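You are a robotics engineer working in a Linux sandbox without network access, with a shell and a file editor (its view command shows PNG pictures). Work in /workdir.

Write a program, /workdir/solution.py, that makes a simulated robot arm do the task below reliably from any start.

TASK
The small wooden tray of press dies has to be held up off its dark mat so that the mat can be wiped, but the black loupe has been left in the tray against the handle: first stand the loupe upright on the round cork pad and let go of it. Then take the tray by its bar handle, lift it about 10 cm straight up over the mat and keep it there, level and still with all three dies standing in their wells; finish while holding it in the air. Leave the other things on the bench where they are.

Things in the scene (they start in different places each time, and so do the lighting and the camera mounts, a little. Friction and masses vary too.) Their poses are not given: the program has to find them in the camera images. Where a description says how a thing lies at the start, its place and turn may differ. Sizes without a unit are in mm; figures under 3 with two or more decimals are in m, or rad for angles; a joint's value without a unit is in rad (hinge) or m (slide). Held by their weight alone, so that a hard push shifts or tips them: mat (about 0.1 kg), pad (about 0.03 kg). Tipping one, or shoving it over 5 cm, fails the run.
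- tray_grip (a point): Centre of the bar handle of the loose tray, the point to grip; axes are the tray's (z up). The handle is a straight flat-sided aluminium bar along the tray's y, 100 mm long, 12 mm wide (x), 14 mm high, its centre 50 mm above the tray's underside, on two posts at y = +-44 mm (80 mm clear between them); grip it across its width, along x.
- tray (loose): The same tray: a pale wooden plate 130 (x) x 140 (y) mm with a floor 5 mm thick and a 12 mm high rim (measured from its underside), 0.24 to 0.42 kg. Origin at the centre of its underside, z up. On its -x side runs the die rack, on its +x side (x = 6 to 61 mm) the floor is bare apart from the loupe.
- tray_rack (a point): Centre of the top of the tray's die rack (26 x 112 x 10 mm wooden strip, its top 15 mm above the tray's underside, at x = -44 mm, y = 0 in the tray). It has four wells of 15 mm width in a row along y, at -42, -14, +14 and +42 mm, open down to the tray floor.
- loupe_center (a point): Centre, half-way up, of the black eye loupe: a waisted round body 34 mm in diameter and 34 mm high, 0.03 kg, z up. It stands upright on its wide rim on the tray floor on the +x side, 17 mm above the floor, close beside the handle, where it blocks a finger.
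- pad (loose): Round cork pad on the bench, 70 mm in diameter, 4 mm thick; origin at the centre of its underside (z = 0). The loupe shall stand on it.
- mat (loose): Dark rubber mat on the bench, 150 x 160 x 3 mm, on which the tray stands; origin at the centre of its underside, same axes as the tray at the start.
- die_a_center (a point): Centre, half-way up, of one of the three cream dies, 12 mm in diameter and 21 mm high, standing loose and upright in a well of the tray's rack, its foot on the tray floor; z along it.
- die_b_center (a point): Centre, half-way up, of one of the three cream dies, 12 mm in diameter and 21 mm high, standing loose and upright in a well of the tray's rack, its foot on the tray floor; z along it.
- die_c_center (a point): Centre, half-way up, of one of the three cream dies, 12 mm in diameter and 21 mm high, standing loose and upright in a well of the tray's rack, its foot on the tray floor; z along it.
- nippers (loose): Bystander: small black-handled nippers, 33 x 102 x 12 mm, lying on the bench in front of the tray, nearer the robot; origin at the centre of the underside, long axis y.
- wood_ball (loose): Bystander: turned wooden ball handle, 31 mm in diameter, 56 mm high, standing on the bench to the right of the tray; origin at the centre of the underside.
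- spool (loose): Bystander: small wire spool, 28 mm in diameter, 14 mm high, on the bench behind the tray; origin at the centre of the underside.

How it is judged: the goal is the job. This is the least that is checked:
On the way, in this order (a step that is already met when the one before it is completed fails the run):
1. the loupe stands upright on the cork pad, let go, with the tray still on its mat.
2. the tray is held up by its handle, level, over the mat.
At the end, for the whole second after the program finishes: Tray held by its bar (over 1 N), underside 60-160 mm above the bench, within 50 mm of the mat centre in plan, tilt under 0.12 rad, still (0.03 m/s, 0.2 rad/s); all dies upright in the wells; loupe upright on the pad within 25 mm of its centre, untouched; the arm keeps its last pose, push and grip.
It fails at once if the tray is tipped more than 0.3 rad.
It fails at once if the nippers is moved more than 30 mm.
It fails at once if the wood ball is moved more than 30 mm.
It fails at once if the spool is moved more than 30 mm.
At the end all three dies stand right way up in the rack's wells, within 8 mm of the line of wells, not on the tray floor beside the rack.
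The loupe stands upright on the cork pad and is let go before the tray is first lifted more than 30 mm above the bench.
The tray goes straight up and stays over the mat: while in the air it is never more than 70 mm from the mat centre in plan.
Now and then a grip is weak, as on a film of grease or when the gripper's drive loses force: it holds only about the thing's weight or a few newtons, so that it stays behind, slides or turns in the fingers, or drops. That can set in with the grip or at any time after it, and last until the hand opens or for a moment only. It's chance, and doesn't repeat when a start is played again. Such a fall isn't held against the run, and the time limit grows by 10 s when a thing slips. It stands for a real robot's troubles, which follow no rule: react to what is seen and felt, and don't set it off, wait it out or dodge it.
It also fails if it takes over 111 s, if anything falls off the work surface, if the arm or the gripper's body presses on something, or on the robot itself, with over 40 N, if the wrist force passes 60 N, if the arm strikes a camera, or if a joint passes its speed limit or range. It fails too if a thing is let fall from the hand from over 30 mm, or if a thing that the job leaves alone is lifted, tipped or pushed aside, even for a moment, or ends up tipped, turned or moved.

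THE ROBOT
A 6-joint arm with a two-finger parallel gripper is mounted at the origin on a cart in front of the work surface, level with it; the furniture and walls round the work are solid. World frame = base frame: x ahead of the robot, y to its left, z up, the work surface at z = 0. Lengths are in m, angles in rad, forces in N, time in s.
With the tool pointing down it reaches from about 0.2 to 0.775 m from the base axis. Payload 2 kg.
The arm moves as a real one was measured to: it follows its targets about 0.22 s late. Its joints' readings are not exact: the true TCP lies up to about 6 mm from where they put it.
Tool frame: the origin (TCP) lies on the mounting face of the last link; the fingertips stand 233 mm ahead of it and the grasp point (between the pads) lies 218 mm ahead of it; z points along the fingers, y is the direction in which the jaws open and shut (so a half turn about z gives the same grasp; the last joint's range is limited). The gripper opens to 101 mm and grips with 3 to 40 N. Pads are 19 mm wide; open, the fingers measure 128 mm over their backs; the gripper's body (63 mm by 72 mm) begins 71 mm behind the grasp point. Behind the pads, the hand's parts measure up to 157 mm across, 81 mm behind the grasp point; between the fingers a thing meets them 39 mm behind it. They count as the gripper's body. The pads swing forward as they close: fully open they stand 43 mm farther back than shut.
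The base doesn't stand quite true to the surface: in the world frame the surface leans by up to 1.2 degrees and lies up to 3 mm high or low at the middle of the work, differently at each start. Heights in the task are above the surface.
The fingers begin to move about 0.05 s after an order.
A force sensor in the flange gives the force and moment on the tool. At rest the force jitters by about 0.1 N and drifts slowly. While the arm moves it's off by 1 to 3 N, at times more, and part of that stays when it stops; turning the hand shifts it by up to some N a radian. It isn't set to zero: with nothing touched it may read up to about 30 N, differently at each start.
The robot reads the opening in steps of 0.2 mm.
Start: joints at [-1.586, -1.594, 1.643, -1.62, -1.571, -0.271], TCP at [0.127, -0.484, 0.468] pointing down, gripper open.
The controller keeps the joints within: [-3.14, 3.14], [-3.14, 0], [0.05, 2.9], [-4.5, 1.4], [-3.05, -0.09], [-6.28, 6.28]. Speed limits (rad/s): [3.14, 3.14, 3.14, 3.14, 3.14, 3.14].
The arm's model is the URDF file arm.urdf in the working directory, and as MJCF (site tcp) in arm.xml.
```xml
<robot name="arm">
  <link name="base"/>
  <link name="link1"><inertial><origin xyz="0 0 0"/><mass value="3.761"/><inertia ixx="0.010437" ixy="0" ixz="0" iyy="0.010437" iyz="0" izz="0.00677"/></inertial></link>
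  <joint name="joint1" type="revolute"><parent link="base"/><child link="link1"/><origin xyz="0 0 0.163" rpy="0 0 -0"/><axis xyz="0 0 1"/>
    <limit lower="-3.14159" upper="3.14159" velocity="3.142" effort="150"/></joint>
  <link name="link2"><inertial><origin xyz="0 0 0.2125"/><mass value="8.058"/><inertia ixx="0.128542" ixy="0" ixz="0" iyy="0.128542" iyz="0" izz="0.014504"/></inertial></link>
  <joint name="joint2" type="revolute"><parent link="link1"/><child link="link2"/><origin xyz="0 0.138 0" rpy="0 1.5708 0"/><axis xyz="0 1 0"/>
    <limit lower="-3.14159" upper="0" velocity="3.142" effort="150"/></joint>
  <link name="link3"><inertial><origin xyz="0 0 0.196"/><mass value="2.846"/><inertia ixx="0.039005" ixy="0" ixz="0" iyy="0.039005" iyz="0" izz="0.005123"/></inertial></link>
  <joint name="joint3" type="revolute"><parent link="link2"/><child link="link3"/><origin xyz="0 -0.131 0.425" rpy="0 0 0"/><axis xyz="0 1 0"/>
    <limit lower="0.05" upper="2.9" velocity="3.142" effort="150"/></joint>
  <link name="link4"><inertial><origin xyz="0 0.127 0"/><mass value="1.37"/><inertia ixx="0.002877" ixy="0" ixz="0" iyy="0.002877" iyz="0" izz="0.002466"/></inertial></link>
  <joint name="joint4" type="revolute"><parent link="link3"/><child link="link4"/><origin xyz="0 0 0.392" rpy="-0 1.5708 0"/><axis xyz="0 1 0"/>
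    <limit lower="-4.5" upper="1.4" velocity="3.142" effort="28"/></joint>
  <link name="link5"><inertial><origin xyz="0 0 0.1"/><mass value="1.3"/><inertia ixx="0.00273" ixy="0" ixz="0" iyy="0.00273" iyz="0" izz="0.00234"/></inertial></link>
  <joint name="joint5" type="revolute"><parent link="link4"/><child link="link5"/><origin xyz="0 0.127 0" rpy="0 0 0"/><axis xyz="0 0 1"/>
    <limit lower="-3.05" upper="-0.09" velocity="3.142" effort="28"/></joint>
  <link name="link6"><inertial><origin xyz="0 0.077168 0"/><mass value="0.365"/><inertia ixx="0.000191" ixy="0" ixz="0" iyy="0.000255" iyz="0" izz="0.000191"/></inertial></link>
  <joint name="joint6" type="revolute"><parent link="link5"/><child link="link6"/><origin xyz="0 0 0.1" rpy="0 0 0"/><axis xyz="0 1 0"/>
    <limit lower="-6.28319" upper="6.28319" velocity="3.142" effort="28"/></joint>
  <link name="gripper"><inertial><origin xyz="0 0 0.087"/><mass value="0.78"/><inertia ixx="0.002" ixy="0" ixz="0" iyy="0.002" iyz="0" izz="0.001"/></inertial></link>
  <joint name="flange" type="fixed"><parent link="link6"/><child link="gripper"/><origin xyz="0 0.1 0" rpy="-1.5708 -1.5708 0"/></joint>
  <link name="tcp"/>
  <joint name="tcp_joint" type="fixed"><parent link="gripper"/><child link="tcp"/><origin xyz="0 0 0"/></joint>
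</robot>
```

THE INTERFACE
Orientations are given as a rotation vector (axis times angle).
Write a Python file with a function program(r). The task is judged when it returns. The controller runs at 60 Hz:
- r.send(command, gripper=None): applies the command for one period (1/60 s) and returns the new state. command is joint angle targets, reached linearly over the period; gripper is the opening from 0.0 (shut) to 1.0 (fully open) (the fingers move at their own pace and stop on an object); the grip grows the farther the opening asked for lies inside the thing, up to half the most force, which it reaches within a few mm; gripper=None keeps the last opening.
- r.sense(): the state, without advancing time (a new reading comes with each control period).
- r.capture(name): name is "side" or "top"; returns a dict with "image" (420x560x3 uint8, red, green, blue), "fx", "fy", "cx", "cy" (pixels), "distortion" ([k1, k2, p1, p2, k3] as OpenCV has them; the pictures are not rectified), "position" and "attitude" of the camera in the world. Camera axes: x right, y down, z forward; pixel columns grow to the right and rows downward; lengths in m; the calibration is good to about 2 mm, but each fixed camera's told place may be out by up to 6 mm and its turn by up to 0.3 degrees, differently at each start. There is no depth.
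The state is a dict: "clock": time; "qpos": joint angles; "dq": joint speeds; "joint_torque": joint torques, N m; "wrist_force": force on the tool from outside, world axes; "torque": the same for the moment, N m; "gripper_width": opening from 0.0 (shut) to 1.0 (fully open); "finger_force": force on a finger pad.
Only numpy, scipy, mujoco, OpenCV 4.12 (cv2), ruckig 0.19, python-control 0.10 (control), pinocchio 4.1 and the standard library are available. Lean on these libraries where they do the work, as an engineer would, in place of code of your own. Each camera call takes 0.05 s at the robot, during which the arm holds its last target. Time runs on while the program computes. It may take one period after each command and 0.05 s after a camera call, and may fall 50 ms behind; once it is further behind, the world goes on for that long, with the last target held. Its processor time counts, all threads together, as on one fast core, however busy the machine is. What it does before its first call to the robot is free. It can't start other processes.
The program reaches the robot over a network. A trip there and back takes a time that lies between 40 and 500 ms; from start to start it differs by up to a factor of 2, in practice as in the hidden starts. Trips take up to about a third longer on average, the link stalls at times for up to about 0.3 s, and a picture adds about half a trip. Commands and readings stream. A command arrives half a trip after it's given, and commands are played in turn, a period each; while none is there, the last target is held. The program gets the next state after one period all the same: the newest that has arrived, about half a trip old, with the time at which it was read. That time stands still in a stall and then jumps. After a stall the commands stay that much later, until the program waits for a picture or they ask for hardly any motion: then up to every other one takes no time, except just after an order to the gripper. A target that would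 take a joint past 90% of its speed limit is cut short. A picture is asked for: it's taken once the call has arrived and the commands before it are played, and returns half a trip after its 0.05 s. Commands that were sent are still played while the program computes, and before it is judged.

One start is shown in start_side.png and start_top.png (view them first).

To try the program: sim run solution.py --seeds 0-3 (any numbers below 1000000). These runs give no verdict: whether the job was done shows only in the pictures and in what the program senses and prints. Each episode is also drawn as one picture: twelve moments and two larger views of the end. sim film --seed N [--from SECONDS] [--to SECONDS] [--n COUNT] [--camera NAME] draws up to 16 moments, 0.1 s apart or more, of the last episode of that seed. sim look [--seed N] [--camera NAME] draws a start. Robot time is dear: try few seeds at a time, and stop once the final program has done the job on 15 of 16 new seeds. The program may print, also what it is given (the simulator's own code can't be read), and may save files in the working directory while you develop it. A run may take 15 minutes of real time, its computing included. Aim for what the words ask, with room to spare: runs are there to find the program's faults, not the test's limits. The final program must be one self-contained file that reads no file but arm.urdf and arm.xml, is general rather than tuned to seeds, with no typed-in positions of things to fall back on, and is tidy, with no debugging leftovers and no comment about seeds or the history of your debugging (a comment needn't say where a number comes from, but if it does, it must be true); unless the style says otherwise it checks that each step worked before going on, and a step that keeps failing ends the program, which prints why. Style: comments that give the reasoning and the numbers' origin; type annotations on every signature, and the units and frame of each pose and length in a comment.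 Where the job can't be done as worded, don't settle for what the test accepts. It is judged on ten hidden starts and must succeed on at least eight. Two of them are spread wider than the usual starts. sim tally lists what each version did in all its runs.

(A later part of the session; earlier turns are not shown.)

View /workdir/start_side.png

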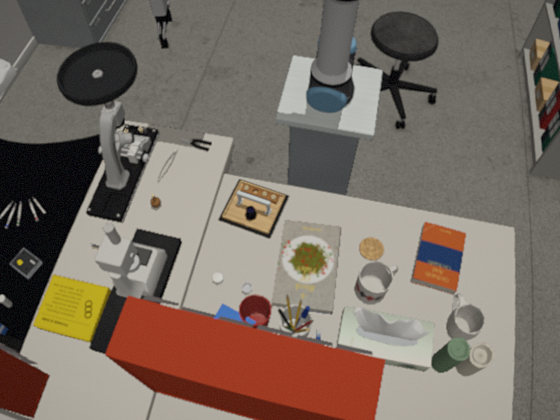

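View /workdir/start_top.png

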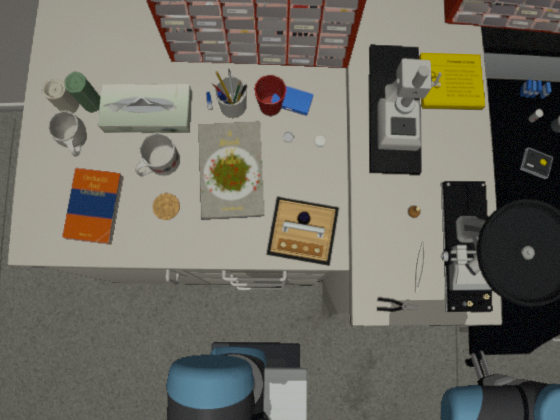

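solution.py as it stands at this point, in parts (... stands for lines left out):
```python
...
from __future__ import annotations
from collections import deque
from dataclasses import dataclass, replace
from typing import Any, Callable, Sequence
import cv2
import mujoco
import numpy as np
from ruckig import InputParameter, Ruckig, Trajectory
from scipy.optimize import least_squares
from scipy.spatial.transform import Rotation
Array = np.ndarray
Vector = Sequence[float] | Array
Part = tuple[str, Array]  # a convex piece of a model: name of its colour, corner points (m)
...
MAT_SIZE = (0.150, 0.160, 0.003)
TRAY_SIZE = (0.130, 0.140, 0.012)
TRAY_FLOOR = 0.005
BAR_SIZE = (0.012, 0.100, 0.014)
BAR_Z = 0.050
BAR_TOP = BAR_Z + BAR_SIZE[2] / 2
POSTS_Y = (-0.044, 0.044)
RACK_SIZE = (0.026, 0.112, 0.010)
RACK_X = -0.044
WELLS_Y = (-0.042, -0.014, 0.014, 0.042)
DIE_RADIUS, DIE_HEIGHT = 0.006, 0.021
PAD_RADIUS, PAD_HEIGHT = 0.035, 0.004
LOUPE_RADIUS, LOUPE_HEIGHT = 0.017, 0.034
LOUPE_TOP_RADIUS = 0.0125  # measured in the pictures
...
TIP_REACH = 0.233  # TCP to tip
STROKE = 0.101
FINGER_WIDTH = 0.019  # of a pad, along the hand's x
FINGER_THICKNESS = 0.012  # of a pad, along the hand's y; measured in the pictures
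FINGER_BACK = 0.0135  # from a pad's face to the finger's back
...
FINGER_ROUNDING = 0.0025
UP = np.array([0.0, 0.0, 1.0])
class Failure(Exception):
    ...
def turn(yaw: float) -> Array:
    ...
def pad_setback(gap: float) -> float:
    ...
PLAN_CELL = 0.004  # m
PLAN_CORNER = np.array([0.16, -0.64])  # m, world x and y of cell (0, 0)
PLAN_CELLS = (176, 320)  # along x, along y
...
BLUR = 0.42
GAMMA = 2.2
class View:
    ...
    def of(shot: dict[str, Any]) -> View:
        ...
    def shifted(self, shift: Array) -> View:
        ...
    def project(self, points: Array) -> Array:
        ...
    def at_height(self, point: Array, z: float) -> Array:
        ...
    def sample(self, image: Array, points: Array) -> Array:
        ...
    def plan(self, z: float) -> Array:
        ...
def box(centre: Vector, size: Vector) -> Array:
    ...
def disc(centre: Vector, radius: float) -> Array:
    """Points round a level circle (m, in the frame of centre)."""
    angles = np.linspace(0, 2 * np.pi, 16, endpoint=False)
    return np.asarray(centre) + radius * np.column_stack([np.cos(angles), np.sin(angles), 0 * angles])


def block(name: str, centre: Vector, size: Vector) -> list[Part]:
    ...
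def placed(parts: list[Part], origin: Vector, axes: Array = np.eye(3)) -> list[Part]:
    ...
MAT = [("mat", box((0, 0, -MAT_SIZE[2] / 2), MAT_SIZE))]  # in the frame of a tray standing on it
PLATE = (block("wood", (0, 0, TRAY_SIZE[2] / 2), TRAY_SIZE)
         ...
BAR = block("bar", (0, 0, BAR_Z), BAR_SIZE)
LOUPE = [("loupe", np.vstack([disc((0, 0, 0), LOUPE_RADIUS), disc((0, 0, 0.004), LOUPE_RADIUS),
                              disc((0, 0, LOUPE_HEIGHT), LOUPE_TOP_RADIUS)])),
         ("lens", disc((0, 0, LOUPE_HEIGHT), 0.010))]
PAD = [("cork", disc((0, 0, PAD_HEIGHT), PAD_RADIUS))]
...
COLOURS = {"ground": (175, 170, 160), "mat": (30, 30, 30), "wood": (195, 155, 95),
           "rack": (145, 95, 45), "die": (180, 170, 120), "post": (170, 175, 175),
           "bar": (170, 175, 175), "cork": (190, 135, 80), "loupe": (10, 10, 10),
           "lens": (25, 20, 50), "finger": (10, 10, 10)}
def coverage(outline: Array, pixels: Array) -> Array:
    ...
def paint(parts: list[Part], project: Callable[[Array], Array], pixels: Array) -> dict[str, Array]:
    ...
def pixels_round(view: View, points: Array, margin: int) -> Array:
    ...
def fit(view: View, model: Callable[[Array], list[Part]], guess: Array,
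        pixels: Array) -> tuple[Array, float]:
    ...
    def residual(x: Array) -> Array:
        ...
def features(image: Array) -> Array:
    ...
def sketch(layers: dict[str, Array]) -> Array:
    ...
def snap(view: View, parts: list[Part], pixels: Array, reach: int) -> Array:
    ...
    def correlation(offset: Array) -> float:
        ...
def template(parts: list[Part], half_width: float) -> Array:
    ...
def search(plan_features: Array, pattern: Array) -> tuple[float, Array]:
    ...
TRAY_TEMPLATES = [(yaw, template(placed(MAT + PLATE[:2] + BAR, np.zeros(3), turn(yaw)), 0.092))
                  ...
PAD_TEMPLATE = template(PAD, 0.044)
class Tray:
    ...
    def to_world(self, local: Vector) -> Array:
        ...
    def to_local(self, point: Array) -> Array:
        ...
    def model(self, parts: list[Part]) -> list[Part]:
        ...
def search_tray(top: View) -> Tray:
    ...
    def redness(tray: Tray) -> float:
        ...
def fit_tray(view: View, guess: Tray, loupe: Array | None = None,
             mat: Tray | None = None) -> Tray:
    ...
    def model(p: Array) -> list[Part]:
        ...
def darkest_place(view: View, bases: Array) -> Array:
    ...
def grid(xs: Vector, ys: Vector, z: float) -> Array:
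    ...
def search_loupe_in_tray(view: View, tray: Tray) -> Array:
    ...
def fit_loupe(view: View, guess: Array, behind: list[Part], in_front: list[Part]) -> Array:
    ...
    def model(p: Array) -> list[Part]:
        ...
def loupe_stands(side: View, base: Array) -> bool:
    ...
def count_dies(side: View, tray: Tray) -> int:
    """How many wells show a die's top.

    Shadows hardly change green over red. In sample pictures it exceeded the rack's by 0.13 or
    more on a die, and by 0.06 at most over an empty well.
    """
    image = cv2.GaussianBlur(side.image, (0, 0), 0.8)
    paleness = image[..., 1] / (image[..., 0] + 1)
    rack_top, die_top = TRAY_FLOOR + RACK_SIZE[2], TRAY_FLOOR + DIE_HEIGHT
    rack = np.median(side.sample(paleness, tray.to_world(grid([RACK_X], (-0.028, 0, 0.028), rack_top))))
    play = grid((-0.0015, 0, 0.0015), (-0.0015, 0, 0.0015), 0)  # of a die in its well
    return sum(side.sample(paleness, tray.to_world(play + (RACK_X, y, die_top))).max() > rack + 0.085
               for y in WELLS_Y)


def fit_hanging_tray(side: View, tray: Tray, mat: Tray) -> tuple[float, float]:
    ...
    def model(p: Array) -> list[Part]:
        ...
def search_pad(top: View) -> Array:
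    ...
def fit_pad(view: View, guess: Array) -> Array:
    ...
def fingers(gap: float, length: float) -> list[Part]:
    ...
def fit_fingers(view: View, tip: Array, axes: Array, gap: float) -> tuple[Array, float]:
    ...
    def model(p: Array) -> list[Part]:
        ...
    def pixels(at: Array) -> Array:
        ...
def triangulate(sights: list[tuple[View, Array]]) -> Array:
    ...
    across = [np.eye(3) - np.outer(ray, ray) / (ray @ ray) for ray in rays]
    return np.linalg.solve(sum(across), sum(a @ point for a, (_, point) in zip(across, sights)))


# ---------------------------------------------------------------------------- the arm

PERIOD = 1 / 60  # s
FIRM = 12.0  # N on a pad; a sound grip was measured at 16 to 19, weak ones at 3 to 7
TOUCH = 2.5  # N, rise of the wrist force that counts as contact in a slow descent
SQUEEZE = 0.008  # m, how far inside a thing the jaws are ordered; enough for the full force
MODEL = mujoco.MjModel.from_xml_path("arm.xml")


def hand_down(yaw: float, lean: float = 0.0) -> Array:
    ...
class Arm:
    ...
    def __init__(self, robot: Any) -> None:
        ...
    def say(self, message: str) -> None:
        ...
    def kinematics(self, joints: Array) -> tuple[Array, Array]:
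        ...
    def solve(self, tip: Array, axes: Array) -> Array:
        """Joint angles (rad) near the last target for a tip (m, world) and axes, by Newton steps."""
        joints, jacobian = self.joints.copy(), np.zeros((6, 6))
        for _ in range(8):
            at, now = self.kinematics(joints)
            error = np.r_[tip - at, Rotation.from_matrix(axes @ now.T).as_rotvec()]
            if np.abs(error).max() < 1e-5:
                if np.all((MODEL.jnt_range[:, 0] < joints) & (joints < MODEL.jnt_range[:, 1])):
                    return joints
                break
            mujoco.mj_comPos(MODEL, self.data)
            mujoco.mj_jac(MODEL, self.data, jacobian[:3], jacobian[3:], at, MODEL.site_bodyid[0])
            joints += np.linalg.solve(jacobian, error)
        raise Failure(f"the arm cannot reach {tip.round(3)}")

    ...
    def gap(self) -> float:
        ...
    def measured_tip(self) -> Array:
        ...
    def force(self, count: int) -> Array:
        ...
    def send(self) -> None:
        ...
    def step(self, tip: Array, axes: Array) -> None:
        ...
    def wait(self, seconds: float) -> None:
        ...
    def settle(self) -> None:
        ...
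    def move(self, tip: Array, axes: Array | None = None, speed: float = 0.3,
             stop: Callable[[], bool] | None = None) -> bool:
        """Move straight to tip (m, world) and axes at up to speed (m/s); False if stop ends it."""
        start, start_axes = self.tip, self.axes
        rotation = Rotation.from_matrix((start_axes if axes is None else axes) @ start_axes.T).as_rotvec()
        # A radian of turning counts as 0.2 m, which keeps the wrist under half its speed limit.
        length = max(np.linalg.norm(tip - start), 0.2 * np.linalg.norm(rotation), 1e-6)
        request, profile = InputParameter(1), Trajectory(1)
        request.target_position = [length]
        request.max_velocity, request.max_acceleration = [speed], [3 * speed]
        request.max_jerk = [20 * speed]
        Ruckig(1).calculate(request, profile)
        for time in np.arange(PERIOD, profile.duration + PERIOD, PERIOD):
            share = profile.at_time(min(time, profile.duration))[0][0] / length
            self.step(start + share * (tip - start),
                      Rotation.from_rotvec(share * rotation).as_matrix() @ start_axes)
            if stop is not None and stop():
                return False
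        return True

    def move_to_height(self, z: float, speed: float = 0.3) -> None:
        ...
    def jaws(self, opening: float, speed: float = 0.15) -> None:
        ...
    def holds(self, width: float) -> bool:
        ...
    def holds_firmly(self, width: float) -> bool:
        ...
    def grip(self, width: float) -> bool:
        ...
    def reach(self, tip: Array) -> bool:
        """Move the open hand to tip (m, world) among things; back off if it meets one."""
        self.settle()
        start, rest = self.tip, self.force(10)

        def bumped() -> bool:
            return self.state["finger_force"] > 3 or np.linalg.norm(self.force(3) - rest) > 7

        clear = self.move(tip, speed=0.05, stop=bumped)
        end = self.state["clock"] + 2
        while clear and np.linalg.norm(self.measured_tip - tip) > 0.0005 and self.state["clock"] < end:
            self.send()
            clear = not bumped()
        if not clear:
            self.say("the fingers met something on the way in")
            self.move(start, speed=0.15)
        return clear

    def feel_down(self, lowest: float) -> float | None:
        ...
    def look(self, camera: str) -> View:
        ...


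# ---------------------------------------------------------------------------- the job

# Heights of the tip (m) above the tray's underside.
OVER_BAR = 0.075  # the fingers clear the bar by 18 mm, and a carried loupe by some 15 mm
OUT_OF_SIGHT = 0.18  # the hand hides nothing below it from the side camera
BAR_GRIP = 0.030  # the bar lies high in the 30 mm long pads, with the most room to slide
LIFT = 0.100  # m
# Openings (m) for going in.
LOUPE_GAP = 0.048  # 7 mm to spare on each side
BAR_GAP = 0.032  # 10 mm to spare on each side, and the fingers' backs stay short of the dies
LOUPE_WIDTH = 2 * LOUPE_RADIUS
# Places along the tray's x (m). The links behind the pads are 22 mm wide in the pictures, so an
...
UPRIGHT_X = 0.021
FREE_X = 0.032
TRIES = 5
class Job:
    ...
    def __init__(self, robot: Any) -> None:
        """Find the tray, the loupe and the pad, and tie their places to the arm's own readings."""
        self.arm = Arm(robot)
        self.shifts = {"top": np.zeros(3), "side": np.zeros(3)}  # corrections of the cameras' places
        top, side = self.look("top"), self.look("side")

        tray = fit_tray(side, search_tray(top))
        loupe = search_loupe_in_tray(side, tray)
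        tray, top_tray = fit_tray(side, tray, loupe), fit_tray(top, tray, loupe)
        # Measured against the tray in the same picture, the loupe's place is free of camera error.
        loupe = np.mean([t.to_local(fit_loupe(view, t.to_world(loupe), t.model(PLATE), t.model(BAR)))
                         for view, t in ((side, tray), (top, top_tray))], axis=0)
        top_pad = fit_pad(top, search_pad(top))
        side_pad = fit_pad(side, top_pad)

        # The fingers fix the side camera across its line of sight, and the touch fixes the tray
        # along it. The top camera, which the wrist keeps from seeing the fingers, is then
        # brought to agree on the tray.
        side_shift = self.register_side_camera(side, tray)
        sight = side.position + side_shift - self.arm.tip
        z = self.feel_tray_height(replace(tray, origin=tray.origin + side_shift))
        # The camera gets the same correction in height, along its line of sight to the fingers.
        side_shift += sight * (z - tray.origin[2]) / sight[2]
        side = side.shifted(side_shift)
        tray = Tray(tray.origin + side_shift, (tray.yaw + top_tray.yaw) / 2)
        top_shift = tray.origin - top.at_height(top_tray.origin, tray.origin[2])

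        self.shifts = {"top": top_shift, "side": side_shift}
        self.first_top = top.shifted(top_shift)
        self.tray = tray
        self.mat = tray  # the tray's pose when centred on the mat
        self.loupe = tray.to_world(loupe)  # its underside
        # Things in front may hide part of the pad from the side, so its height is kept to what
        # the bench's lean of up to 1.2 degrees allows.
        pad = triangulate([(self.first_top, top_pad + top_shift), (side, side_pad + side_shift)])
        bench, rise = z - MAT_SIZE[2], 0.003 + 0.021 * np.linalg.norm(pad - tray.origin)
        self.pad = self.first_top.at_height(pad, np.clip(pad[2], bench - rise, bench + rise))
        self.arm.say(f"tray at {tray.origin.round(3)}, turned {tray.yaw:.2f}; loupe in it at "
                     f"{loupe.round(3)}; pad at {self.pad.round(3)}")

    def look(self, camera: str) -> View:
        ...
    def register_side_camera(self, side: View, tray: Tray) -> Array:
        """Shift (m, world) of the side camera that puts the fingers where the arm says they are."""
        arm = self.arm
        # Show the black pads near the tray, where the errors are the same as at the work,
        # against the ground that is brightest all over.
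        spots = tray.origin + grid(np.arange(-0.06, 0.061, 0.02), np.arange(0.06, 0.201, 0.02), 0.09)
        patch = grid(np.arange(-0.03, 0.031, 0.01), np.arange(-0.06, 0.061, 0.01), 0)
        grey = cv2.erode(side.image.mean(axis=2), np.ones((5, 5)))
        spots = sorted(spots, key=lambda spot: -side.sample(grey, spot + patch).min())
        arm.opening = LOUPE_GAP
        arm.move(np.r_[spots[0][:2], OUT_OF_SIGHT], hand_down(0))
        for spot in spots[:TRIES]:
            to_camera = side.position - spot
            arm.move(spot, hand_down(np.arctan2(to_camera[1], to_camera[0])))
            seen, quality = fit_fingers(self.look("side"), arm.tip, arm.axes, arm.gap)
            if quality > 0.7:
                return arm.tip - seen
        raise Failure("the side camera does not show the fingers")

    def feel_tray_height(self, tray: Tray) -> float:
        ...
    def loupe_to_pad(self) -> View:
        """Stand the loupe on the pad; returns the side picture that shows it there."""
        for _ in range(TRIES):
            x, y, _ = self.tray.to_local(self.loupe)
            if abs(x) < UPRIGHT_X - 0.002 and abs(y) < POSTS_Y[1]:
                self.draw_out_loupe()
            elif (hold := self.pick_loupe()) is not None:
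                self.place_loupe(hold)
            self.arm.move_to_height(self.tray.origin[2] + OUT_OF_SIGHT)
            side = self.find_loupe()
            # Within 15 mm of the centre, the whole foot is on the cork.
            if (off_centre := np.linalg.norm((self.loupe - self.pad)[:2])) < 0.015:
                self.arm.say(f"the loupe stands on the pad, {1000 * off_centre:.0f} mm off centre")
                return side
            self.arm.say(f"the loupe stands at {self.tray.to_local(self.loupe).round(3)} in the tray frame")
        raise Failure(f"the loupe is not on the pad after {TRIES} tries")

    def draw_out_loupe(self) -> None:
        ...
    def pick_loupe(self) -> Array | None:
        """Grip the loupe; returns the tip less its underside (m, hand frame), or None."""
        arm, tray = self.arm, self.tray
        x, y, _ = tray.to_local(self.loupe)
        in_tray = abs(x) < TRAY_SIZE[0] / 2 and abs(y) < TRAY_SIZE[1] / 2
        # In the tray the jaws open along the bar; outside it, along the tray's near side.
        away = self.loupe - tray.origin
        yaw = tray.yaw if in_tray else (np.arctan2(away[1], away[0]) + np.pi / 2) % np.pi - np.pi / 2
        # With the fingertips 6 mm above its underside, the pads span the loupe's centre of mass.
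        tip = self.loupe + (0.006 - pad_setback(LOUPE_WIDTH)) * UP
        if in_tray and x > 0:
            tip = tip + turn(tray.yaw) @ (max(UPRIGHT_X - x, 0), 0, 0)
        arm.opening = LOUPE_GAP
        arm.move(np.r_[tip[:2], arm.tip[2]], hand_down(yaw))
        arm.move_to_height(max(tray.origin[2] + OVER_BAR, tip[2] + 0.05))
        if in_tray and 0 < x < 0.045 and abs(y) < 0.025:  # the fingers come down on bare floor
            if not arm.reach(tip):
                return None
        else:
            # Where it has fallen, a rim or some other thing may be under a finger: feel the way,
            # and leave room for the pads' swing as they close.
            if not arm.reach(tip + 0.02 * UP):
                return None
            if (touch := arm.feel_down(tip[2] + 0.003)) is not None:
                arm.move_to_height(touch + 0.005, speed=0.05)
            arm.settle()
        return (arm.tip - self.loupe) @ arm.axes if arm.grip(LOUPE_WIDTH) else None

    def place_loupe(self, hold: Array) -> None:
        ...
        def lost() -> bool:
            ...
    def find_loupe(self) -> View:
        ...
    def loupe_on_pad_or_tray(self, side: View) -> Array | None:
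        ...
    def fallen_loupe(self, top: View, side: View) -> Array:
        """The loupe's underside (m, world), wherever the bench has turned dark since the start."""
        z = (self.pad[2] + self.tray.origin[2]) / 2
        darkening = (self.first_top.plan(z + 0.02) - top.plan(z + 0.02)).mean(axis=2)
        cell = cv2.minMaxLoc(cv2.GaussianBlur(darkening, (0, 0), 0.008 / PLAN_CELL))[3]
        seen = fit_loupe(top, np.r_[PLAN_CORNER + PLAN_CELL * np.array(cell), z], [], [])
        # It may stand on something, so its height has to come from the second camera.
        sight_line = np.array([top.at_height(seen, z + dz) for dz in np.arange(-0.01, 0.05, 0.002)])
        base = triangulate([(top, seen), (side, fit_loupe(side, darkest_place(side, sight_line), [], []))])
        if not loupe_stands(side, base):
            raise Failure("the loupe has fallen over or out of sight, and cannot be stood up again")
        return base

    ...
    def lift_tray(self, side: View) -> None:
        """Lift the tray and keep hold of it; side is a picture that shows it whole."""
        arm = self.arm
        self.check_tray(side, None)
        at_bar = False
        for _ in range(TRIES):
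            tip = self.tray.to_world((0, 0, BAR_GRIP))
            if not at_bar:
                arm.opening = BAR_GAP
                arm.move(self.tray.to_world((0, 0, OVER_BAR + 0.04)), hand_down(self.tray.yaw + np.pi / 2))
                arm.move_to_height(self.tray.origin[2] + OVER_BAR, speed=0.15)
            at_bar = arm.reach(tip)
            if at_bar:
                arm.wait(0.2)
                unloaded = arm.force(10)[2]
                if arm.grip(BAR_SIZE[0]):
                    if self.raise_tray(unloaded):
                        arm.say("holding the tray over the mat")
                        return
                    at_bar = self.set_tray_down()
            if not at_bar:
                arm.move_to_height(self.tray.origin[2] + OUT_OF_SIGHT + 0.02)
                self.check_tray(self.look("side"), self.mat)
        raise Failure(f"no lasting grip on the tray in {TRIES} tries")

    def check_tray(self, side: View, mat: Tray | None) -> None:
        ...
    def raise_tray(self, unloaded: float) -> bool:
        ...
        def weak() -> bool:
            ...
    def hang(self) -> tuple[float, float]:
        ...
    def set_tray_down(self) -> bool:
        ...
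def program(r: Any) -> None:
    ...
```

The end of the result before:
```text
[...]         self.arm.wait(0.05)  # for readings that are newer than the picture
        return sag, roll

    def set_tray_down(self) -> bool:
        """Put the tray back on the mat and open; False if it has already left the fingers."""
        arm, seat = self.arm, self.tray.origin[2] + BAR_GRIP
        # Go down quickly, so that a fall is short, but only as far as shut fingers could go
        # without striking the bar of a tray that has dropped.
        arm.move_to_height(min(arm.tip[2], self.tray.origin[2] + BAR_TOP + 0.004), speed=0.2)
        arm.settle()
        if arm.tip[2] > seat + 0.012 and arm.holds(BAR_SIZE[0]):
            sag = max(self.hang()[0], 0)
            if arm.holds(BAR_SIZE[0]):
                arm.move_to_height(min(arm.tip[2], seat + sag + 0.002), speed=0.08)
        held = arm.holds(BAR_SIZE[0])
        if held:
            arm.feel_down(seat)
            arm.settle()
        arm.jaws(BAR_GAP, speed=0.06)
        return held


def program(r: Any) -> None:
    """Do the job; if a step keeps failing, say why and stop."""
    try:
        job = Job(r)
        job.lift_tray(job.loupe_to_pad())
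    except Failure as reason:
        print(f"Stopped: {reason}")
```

```bash
cd /workdir; python - <<'E'
s=open('solution.py').read()
for a,b in [
("weak ones at 3 to 7","weak ones at 3 to 12"),
("keeps the wrist under half its speed limit","keeps the wrist well under its speed limit"),
("the bar lies high in the 30 mm long pads, with the most room to slide","the bar lies high in the pads, with 27 mm to slide before it is lost"),
("    return np.asarray(centre) + radius * np.column_stack([np.cos(angles), np.sin(angles), 0 * angles])","    circle = np.column_stack([np.cos(angles), np.sin(angles), np.zeros_like(angles)])\n    return np.asarray(centre) + radius * circle"),
("    rack = np.median(side.sample(paleness, tray.to_world(grid([RACK_X], (-0.028, 0, 0.028), rack_top))))","    between_wells = tray.to_world(grid([RACK_X], (-0.028, 0, 0.028), rack_top))\n    rack = np.median(side.sample(paleness, between_wells))"),
("""    return sum(side.sample(paleness, tray.to_world(play + (RACK_X, y, die_top))).max() > rack + 0.085
               for y in WELLS_Y)""","""    wells = [side.sample(paleness, tray.to_world(play + (RACK_X, y, die_top))) for y in WELLS_Y]
    return sum(well.max() > rack + 0.085 for well in wells)"""),
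("Joint angles (rad) near the last target for a tip (m, world) and axes, by Newton steps.","Joint angles (rad) for a tip (m, world) and axes: Newton steps from the last target."[:-1]+"."),
("        rotation = Rotation.from_matrix((start_axes if axes is None else axes) @ start_axes.T).as_rotvec()","        axes = start_axes if axes is None else axes\n        rotation = Rotation.from_matrix(axes @ start_axes.T).as_rotvec()"),
("        while clear and np.linalg.norm(self.measured_tip - tip) > 0.0005 and self.state[\"clock\"] < end:","        while (clear and self.state[\"clock\"] < end\n               and np.linalg.norm(self.measured_tip - tip) > 0.0005):"),
("  # corrections of the cameras' places","  # of the cameras' places"),
("""        loupe = np.mean([t.to_local(fit_loupe(view, t.to_world(loupe), t.model(PLATE), t.model(BAR)))
                         for view, t in ((side, tray), (top, top_tray))], axis=0)""","""        loupe = np.mean([
            pose.to_local(fit_loupe(view, pose.to_world(loupe), pose.model(PLATE), pose.model(BAR)))
            for view, pose in ((side, tray), (top, top_tray))], axis=0)"""),
("        spots = tray.origin + grid(np.arange(-0.06, 0.061, 0.02), np.arange(0.06, 0.201, 0.02), 0.09)","        spots = tray.origin + grid(np.linspace(-0.06, 0.06, 7), np.linspace(0.06, 0.2, 8), 0.09)"),
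("""            self.arm.say(f"the loupe stands at {self.tray.to_local(self.loupe).round(3)} in the tray frame")""","""            self.arm.say(f"the loupe stands at {self.tray.to_local(self.loupe).round(3)} "
                         "in the tray frame")"""),
("""        away = self.loupe - tray.origin
        yaw = tray.yaw if in_tray else (np.arctan2(away[1], away[0]) + np.pi / 2) % np.pi - np.pi / 2""","""        bearing = tray.yaw + (0 if in_tray else np.arctan2(y, x))
        yaw = (bearing + np.pi / 2) % np.pi - np.pi / 2"""),
("""        base = triangulate([(top, seen), (side, fit_loupe(side, darkest_place(side, sight_line), [], []))])""","""        side_seen = fit_loupe(side, darkest_place(side, sight_line), [], [])
        base = triangulate([(top, seen), (side, side_seen)])"""),
("""hand_down(self.tray.yaw + np.pi / 2))""","""\n                         hand_down(self.tray.yaw + np.pi / 2))"""),
]:
    assert s.count(a)==1,a
    s=s.replace(a,b)
s='\n'.join(l.rstrip() for l in s.split('\n'))
open('solution.py','w').write(s)
E
awk 'length>100{print FNR": "length}' solution.py; python -c "import solution"; time sim run solution.py --seeds 100-107
```

```text
seed 100: ran (45.53 s, 1.1 s of it while the program computed)
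  peaks (forces smoothed over 0.04 s; joint_speed as a share of its limit): {'wrist_N': 22.02, 'joint_speed': 0.42}
  printed:
     14.0 s  tray at [ 0.537 -0.197  0.006], turned -0.56; loupe in it at [0.036 0.    0.005]; pad at [0.557 0.178 0.   ]
     32.7 s  the loupe stands on the pad, 4 mm off centre
     43.9 s  holding the tray over the mat
seed 101: ran (48.37 s, 1.23 s of it while the program computed)
  peaks (forces smoothed over 0.04 s; joint_speed as a share of its limit): {'wrist_N': 23.72, 'joint_speed': 0.47}
  printed:
     14.8 s  tray at [ 0.53  -0.328  0.007], turned -0.09; loupe in it at [ 0.031 -0.004  0.005]; pad at [ 0.462  0.142 -0.005]
     34.7 s  the loupe stands on the pad, 4 mm off centre
     46.6 s  holding the tray over the mat
seed 102: ran (56.62 s, 0.88 s of it while the program computed)
  peaks (forces smoothed over 0.04 s; joint_speed as a share of its limit): {'wrist_N': 24.81, 'joint_speed': 0.53}
  printed:
     14.6 s  tray at [ 0.485 -0.209  0.004], turned -0.16; loupe in it at [0.014 0.012 0.005]; pad at [0.551 0.165 0.001]
     25.4 s  the loupe stands at [0.033 0.013 0.005] in the tray frame
     43.8 s  the loupe stands on the pad, 4 mm off centre
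     55.0 s  holding the tray over the mat
seed 103: ran (45.73 s, 1.09 s of it while the program computed)
  peaks (forces smoothed over 0.04 s; joint_speed as a share of its limit): {'wrist_N': 21.07, 'joint_speed': 0.6}
  printed:
     13.8 s  tray at [ 0.539 -0.218  0.005], turned 0.23; loupe in it at [ 0.03  -0.013  0.005]; pad at [0.444 0.173 0.001]
     33.0 s  the loupe stands on the pad, 3 mm off centre
     44.1 s  holding the tray over the mat
seed 104: ran (50.18 s, 0.81 s of it while the program computed)
  peaks (forces smoothed over 0.04 s; joint_speed as a share of its limit): {'wrist_N': 24.96, 'joint_speed': 0.55}
  printed:
     16.5 s  tray at [ 0.508 -0.25   0.005], turned -0.08; loupe in it at [ 0.031 -0.007  0.005]; pad at [0.476 0.123 0.001]
     36.1 s  the loupe stands on the pad, 4 mm off centre
     48.4 s  holding the tray over the mat
seed 105: ran (58.73 s, 1.29 s of it while the program computed)
  peaks (forces smoothed over 0.04 s; joint_speed as a share of its limit): {'wrist_N': 19.15, 'joint_speed': 0.5}
  printed:
     13.9 s  tray at [ 0.611 -0.176  0.009], turned -0.02; loupe in it at [ 0.013 -0.008  0.005]; pad at [0.483 0.242 0.006]
     25.2 s  the loupe stands at [ 0.032 -0.008  0.005] in the tray frame
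     45.5 s  the loupe stands on the pad, 3 mm off centre
     57.1 s  holding the tray over the mat
seed 106: ran (46.73 s, 1.03 s of it while the program computed)
  peaks (forces smoothed over 0.04 s; joint_speed as a share of its limit): {'wrist_N': 31.72, 'joint_speed': 0.55}
  printed:
     14.8 s  tray at [ 0.591 -0.184  0.007], turned -0.27; loupe in it at [ 0.034 -0.003  0.005]; pad at [0.472 0.002 0.001]
     34.0 s  the loupe stands on the pad, 2 mm off centre
     45.0 s  holding the tray over the mat
seed 107: ran (55.43 s, 0.69 s of it while the program computed)
  peaks (forces smoothed over 0.04 s; joint_speed as a share of its limit): {'wrist_N': 25.02, 'joint_speed': 0.52}
  printed:
     13.0 s  tray at [ 0.557 -0.296  0.008], turned -0.07; loupe in it at [ 0.016 -0.007  0.005]; pad at [0.449 0.059 0.003]
     23.6 s  the loupe stands at [ 0.033 -0.006  0.005] in the tray frame
     43.0 s  the loupe stands on the pad, 4 mm off centre
     53.8 s  holding the tray over the mat
seed 100 drawn, picture: /workdir/pics/film_51_100.png
seed 101 drawn, picture: /workdir/pics/film_51_101.png
seed 102 drawn, picture: /workdir/pics/film_51_102.png
seed 103 drawn, picture: /workdir/pics/film_51_103.png
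seed 104 drawn, picture: /workdir/pics/film_51_104.png
seed 105 drawn, picture: /workdir/pics/film_51_105.png
seed 106 drawn, picture: /workdir/pics/film_51_106.png
seed 107 drawn, picture: /workdir/pics/film_51_107.png
8 run

real	5m5.040s
user	0m0.044s
sys	0m0.016s
```

```bash
cd /workdir; sim run solution.py --seeds 108-115; python -c "
import cv2,glob,numpy as np
for k,(a,b) in enumerate(((100,108),(108,116))):
    o=[]
    for s in range(a,b):
        im=cv2.imread(glob.glob(f'pics/film_*_{s}.png')[0]); c=cv2.resize(im[790:1010,760:1090],(528,352),interpolation=cv2.INTER_CUBIC); cv2.putText(c,str(s),(5,20),0,.7,(0,255,255),2); o.append(c)
    o.append(0*o[0]); cv2.imwrite(f'/tmp/e{k}.png',np.vstack([np.hstack(o[i:i+3]) for i in (0,3,6)]))
"
```

View /tmp/e0.png

View /tmp/e1.png

```text
seed 108: ran (46.59 s, 0.67 s of it while the program computed)
  peaks (forces smoothed over 0.04 s; joint_speed as a share of its limit): {'wrist_N': 21.64, 'joint_speed': 0.42}
  printed:
     13.5 s  tray at [ 0.545 -0.305  0.008], turned -0.36; loupe in it at [ 0.03  -0.009  0.005]; pad at [0.482 0.148 0.006]
     33.2 s  the loupe stands on the pad, 3 mm off centre
     44.9 s  holding the tray over the mat
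seed 109: ran (47.43 s, 1.13 s of it while the program computed)
  peaks (forces smoothed over 0.04 s; joint_speed as a share of its limit): {'wrist_N': 20.57, 'joint_speed': 0.58}
  printed:
     13.7 s  tray at [ 0.594 -0.153  0.011], turned 0.05; loupe in it at [ 0.036 -0.011  0.005]; pad at [ 0.486  0.182 -0.002]
     33.8 s  the loupe stands on the pad, 2 mm off centre
     45.7 s  holding the tray over the mat
seed 110: ran (45.61 s, 1.15 s of it while the program computed)
  peaks (forces smoothed over 0.04 s; joint_speed as a share of its limit): {'wrist_N': 15.84, 'joint_speed': 0.53}
  printed:
     13.7 s  tray at [ 0.649 -0.247  0.009], turned 0.20; loupe in it at [0.031 0.006 0.005]; pad at [0.556 0.172 0.002]
     32.4 s  the loupe stands on the pad, 2 mm off centre
     43.9 s  holding the tray over the mat
seed 111: ran (45.1 s, 1.44 s of it while the program computed)
  peaks (forces smoothed over 0.04 s; joint_speed as a share of its limit): {'wrist_N': 20.89, 'joint_speed': 0.49}
  printed:
     12.4 s  tray at [ 0.568 -0.345  0.011], turned 0.09; loupe in it at [0.031 0.004 0.005]; pad at [0.457 0.123 0.005]
     32.1 s  the loupe stands on the pad, 4 mm off centre
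     43.5 s  holding the tray over the mat
seed 112: ran (45.25 s, 0.73 s of it while the program computed)
  peaks (forces smoothed over 0.04 s; joint_speed as a share of its limit): {'wrist_N': 25.96, 'joint_speed': 0.62}
  printed:
     14.1 s  tray at [ 0.48  -0.186  0.005], turned -0.39; loupe in it at [0.03  0.009 0.005]; pad at [ 0.468  0.048 -0.006]
     18.7 s  poor grip: 10 N at 34 mm
     32.7 s  the loupe stands on the pad, 2 mm off centre
     43.6 s  holding the tray over the mat
seed 113: ran (58.35 s, 0.88 s of it while the program computed)
  peaks (forces smoothed over 0.04 s; joint_speed as a share of its limit): {'wrist_N': 22.01, 'joint_speed': 0.5}
  printed:
     13.0 s  tray at [ 0.5   -0.321  0.008], turned -0.15; loupe in it at [0.034 0.009 0.005]; pad at [0.453 0.076 0.009]
     33.0 s  the loupe stands on the pad, 3 mm off centre
     42.2 s  the grip on the tray is failing: 0 N at 7 mm, 69 mm up
     56.7 s  holding the tray over the mat
seed 114: ran (58.06 s, 1.19 s of it while the program computed)
  peaks (forces smoothed over 0.04 s; joint_speed as a share of its limit): {'wrist_N': 18.65, 'joint_speed': 0.52}
  printed:
     13.5 s  tray at [ 0.541 -0.338  0.009], turned 0.31; loupe in it at [ 0.006 -0.011  0.005]; pad at [ 0.487  0.173 -0.003]
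     24.6 s  the loupe stands at [ 0.031 -0.011  0.005] in the tray frame
     44.8 s  the loupe stands on the pad, 2 mm off centre
     56.4 s  holding the tray over the mat
seed 115: ran (71.82 s, 0.82 s of it while the program computed)
  peaks (forces smoothed over 0.04 s; joint_speed as a share of its limit): {'wrist_N': 24.87, 'joint_speed': 0.61}
  printed:
     16.3 s  tray at [ 0.635 -0.195  0.006], turned 0.50; loupe in it at [0.015 0.003 0.005]; pad at [0.455 0.164 0.   ]
     28.4 s  the loupe stands at [0.031 0.003 0.005] in the tray frame
     50.1 s  the loupe stands on the pad, 3 mm off centre
     58.9 s  the grip on the tray is failing: 11 N at 12 mm, 6 mm up
     70.0 s  holding the tray over the mat
seed 108 drawn, picture: /workdir/pics/film_59_108.png
seed 109 drawn, picture: /workdir/pics/film_59_109.png
seed 110 drawn, picture: /workdir/pics/film_59_110.png
seed 111 drawn, picture: /workdir/pics/film_59_111.png
seed 112 drawn, picture: /workdir/pics/film_59_112.png
seed 113 drawn, picture: /workdir/pics/film_59_113.png
seed 114 drawn, picture: /workdir/pics/film_59_114.png
seed 115 drawn, picture: /workdir/pics/film_59_115.png
8 run
```

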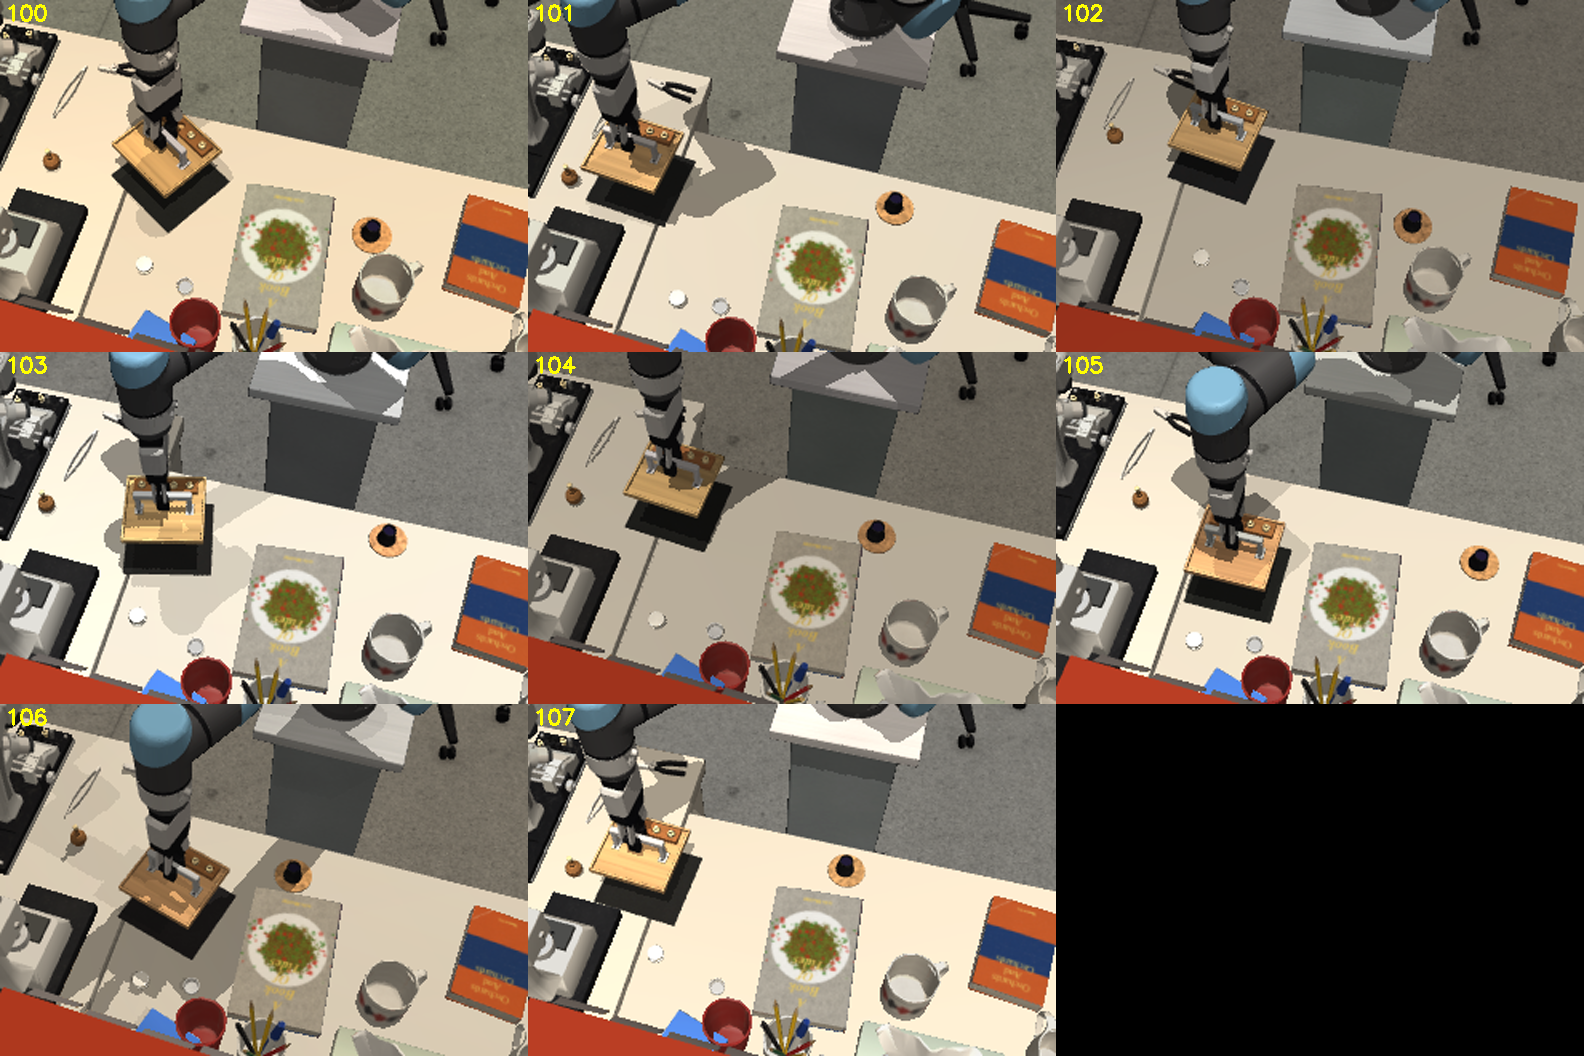

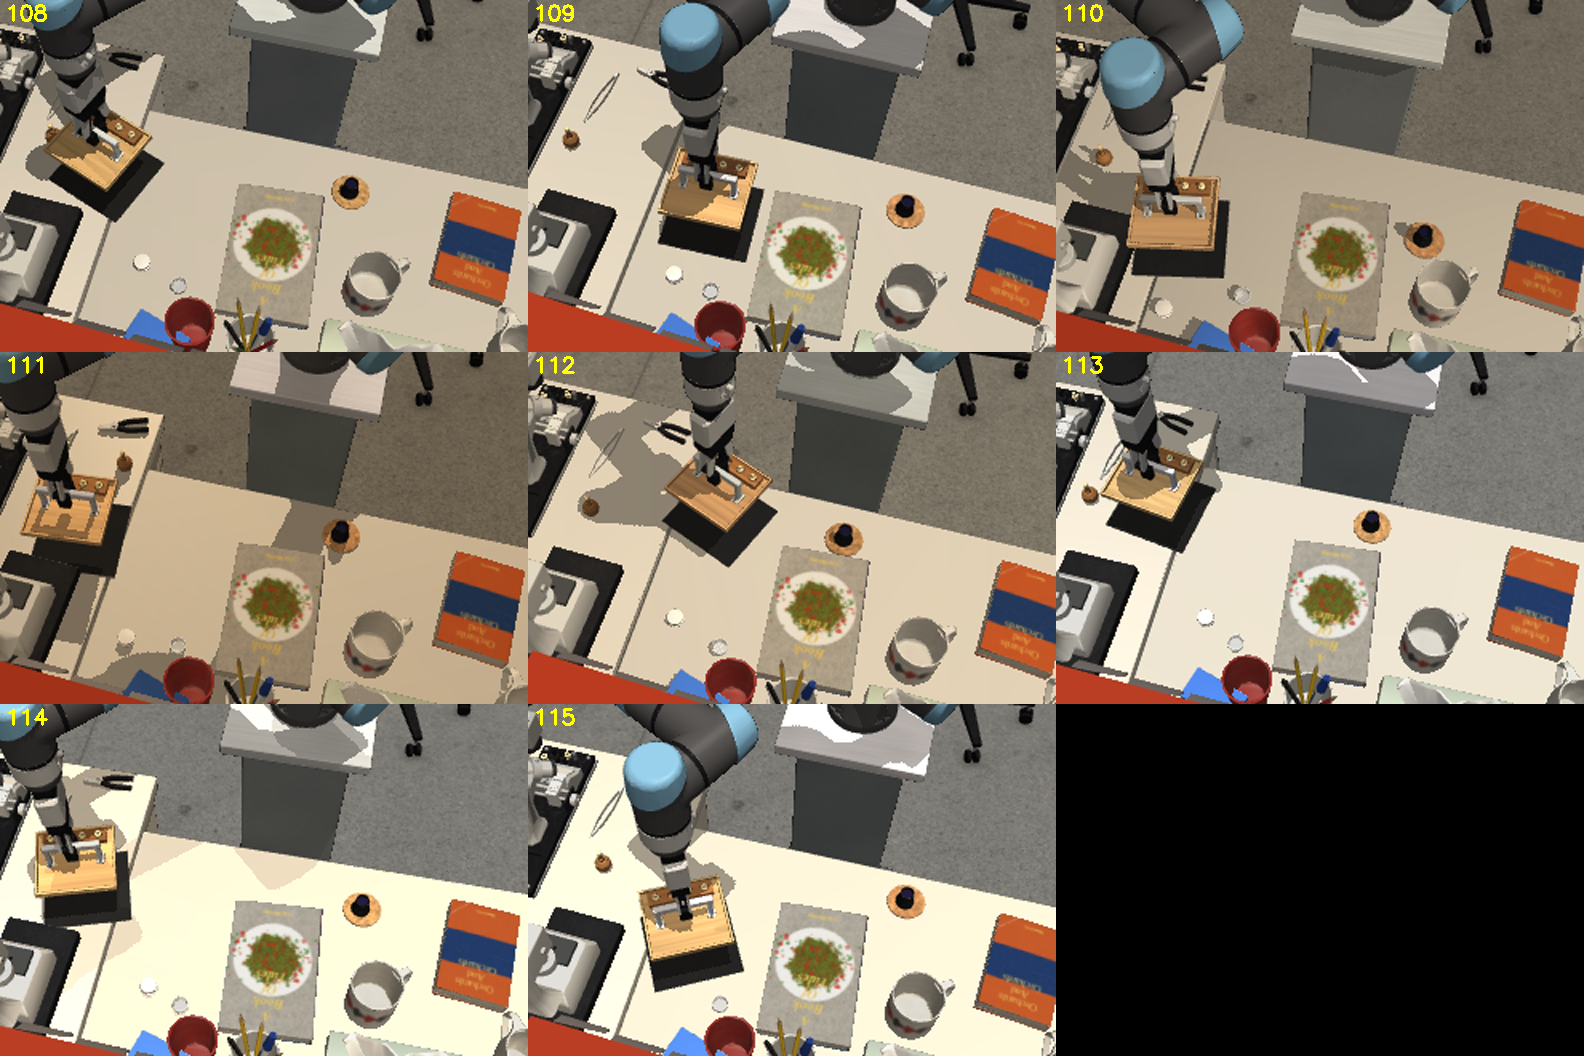

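```bash
cd /workdir; sim film --seed 113 --from 40.5 --to 46 --n 12 --camera side; sim tally; ls -t pics | head -2; python -c "
import cv2,glob,os,numpy as np
f=max(glob.glob('pics/*'),key=os.path.getmtime); im=cv2.imread(f); print(f,im.shape); cv2.imwrite('/tmp/a.png',im)"
```

View /tmp/a.png

View /workdir/pics/film_59_111.png

```text
picture: /workdir/pics/part_0_113.png
version 1, grab.py: 8 runs, on seeds 0-7; peak wrist force 0 N, highest fall 0 mm, largest shift of a thing to be left alone 0 mm
version 2, probe.py: 1 runs, on seeds 1; peak wrist force 11 N, highest fall 0 mm, largest shift of a thing to be left alone 0 mm
version 3, probe.py: 1 runs, on seeds 1; peak wrist force 0 N, highest fall 0 mm, largest shift of a thing to be left alone 0 mm
version 4, grab.py: 20 runs, on seeds 8-27; peak wrist force 0 N, highest fall 0 mm, largest shift of a thing to be left alone 0 mm
version 5, dev.py: 1 runs, on seeds 3; peak wrist force 25 N, highest fall 0 mm, largest shift of a thing to be left alone 0 mm
version 6, dev.py: 4 runs, on seeds 11-14; peak wrist force 39 N, highest fall 1 mm, largest shift of a thing to be left alone 0 mm
version 7, dev.py: 6 runs, on seeds 28-33; peak wrist force 25 N, highest fall 0 mm, largest shift of a thing to be left alone 0 mm
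version 8, faults.py: 2 runs, on seeds 31-32; peak wrist force 25 N, highest fall 26 mm, largest shift of a thing to be left alone 0 mm
version 9, solution.py as it stands: 16 runs, on seeds 100-115; peak wrist force 32 N, highest fall 0 mm, largest shift of a thing to be left alone 0 mm
part_0_113.png
film_59_115.png
pics/part_0_113.png (675, 1200, 3)
```

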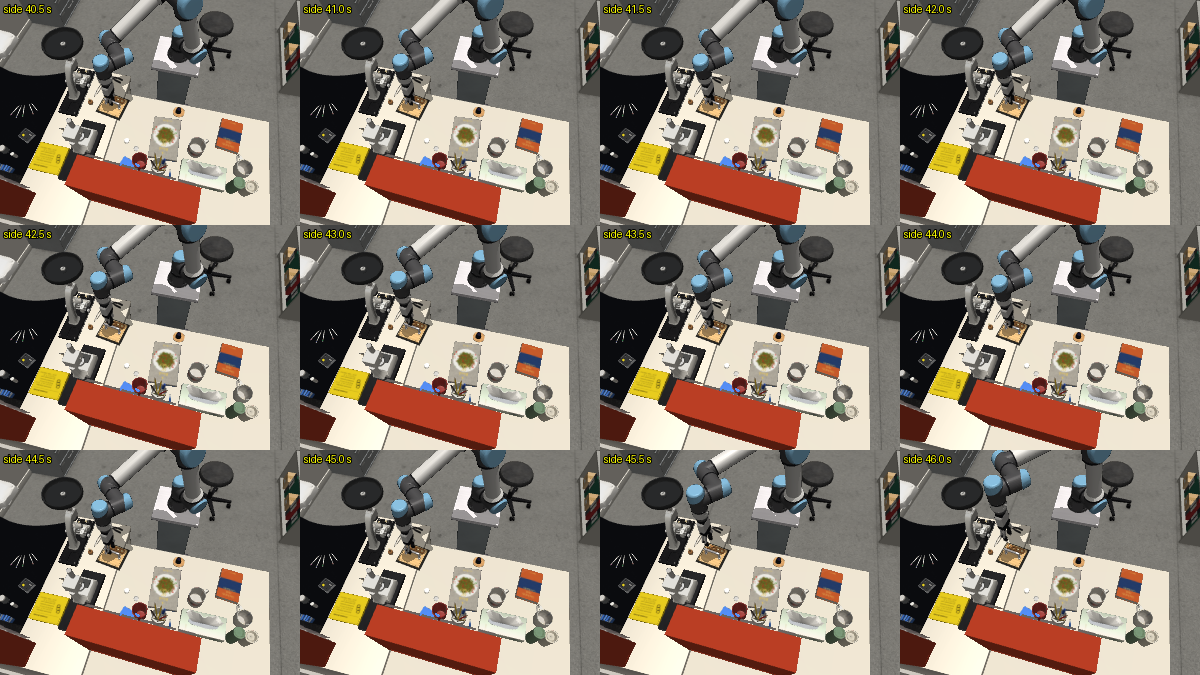

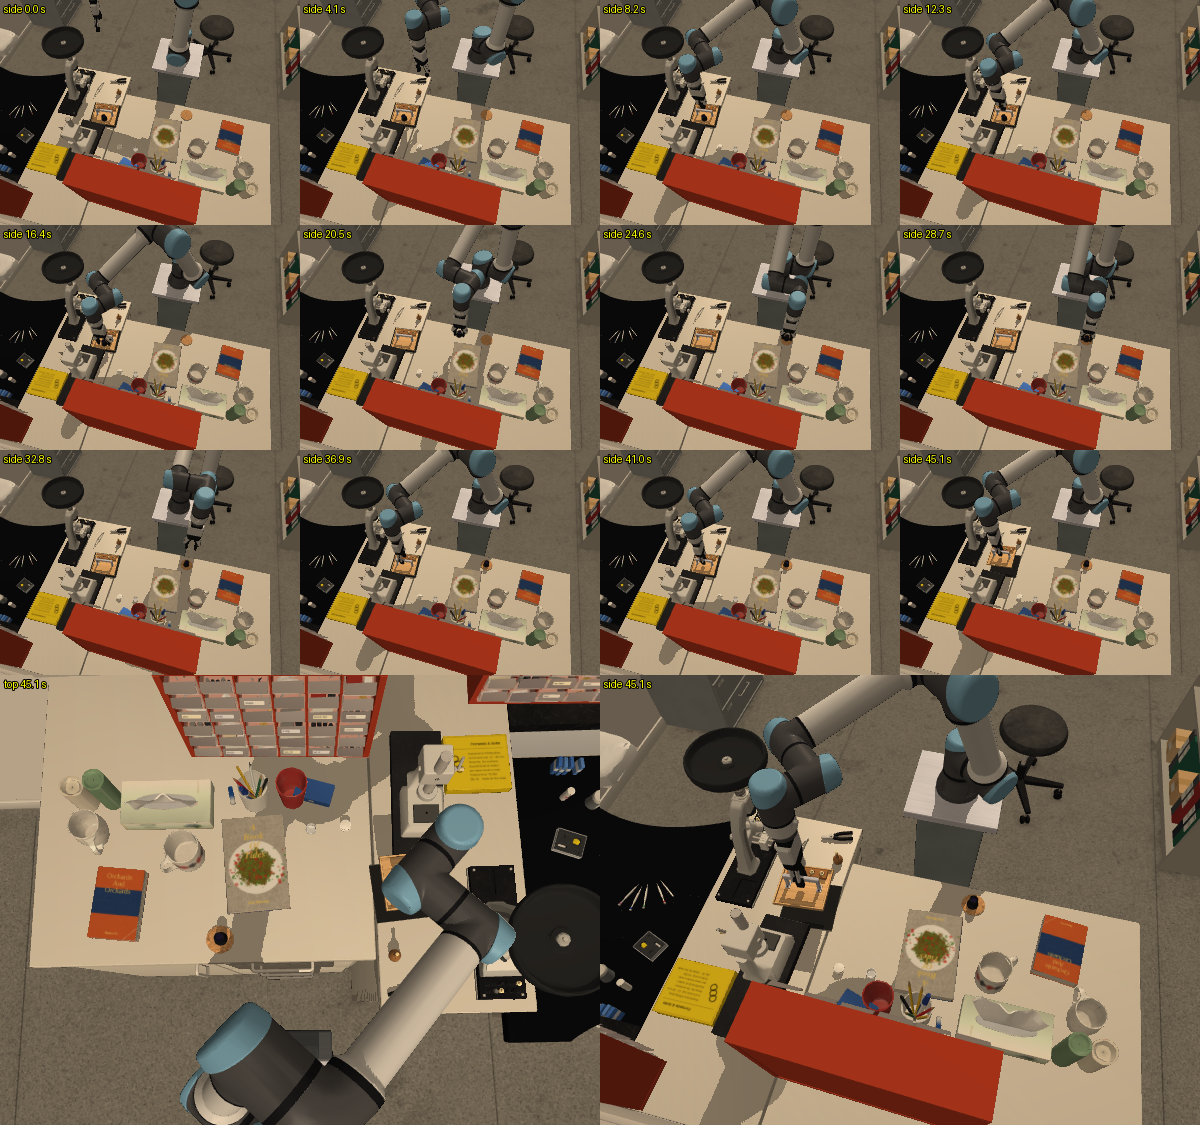

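```bash
cd /workdir; mkdir -p /tmp/scratch; mv data p1.py p2.py p3.py t?.py dev.py devwrap.py exp.py faults.py inject.py grab.py probe.py pl.py pv.py tools.py vision.py /tmp/scratch; grep -niE "seed|DEV\b|debug|pickle" solution.py; python -B -c "
import ast;t=ast.parse(open('solution.py').read())
print([f.name for f in ast.walk(t) if isinstance(f,ast.FunctionDef) and (f.returns is None or any(a.annotation is None and a.arg!='self' for a in f.args.args))]); import solution"; rm -rf __pycache__; ls; sim tally | tail -1
```

```text
[]
arm.urdf
arm.xml
pics
solution.py
start_side.png
start_top.png
version 9, solution.py as it stands: 16 runs, on seeds 100-115; peak wrist force 32 N, highest fall 0 mm, largest shift of a thing to be left alone 0 mm
```

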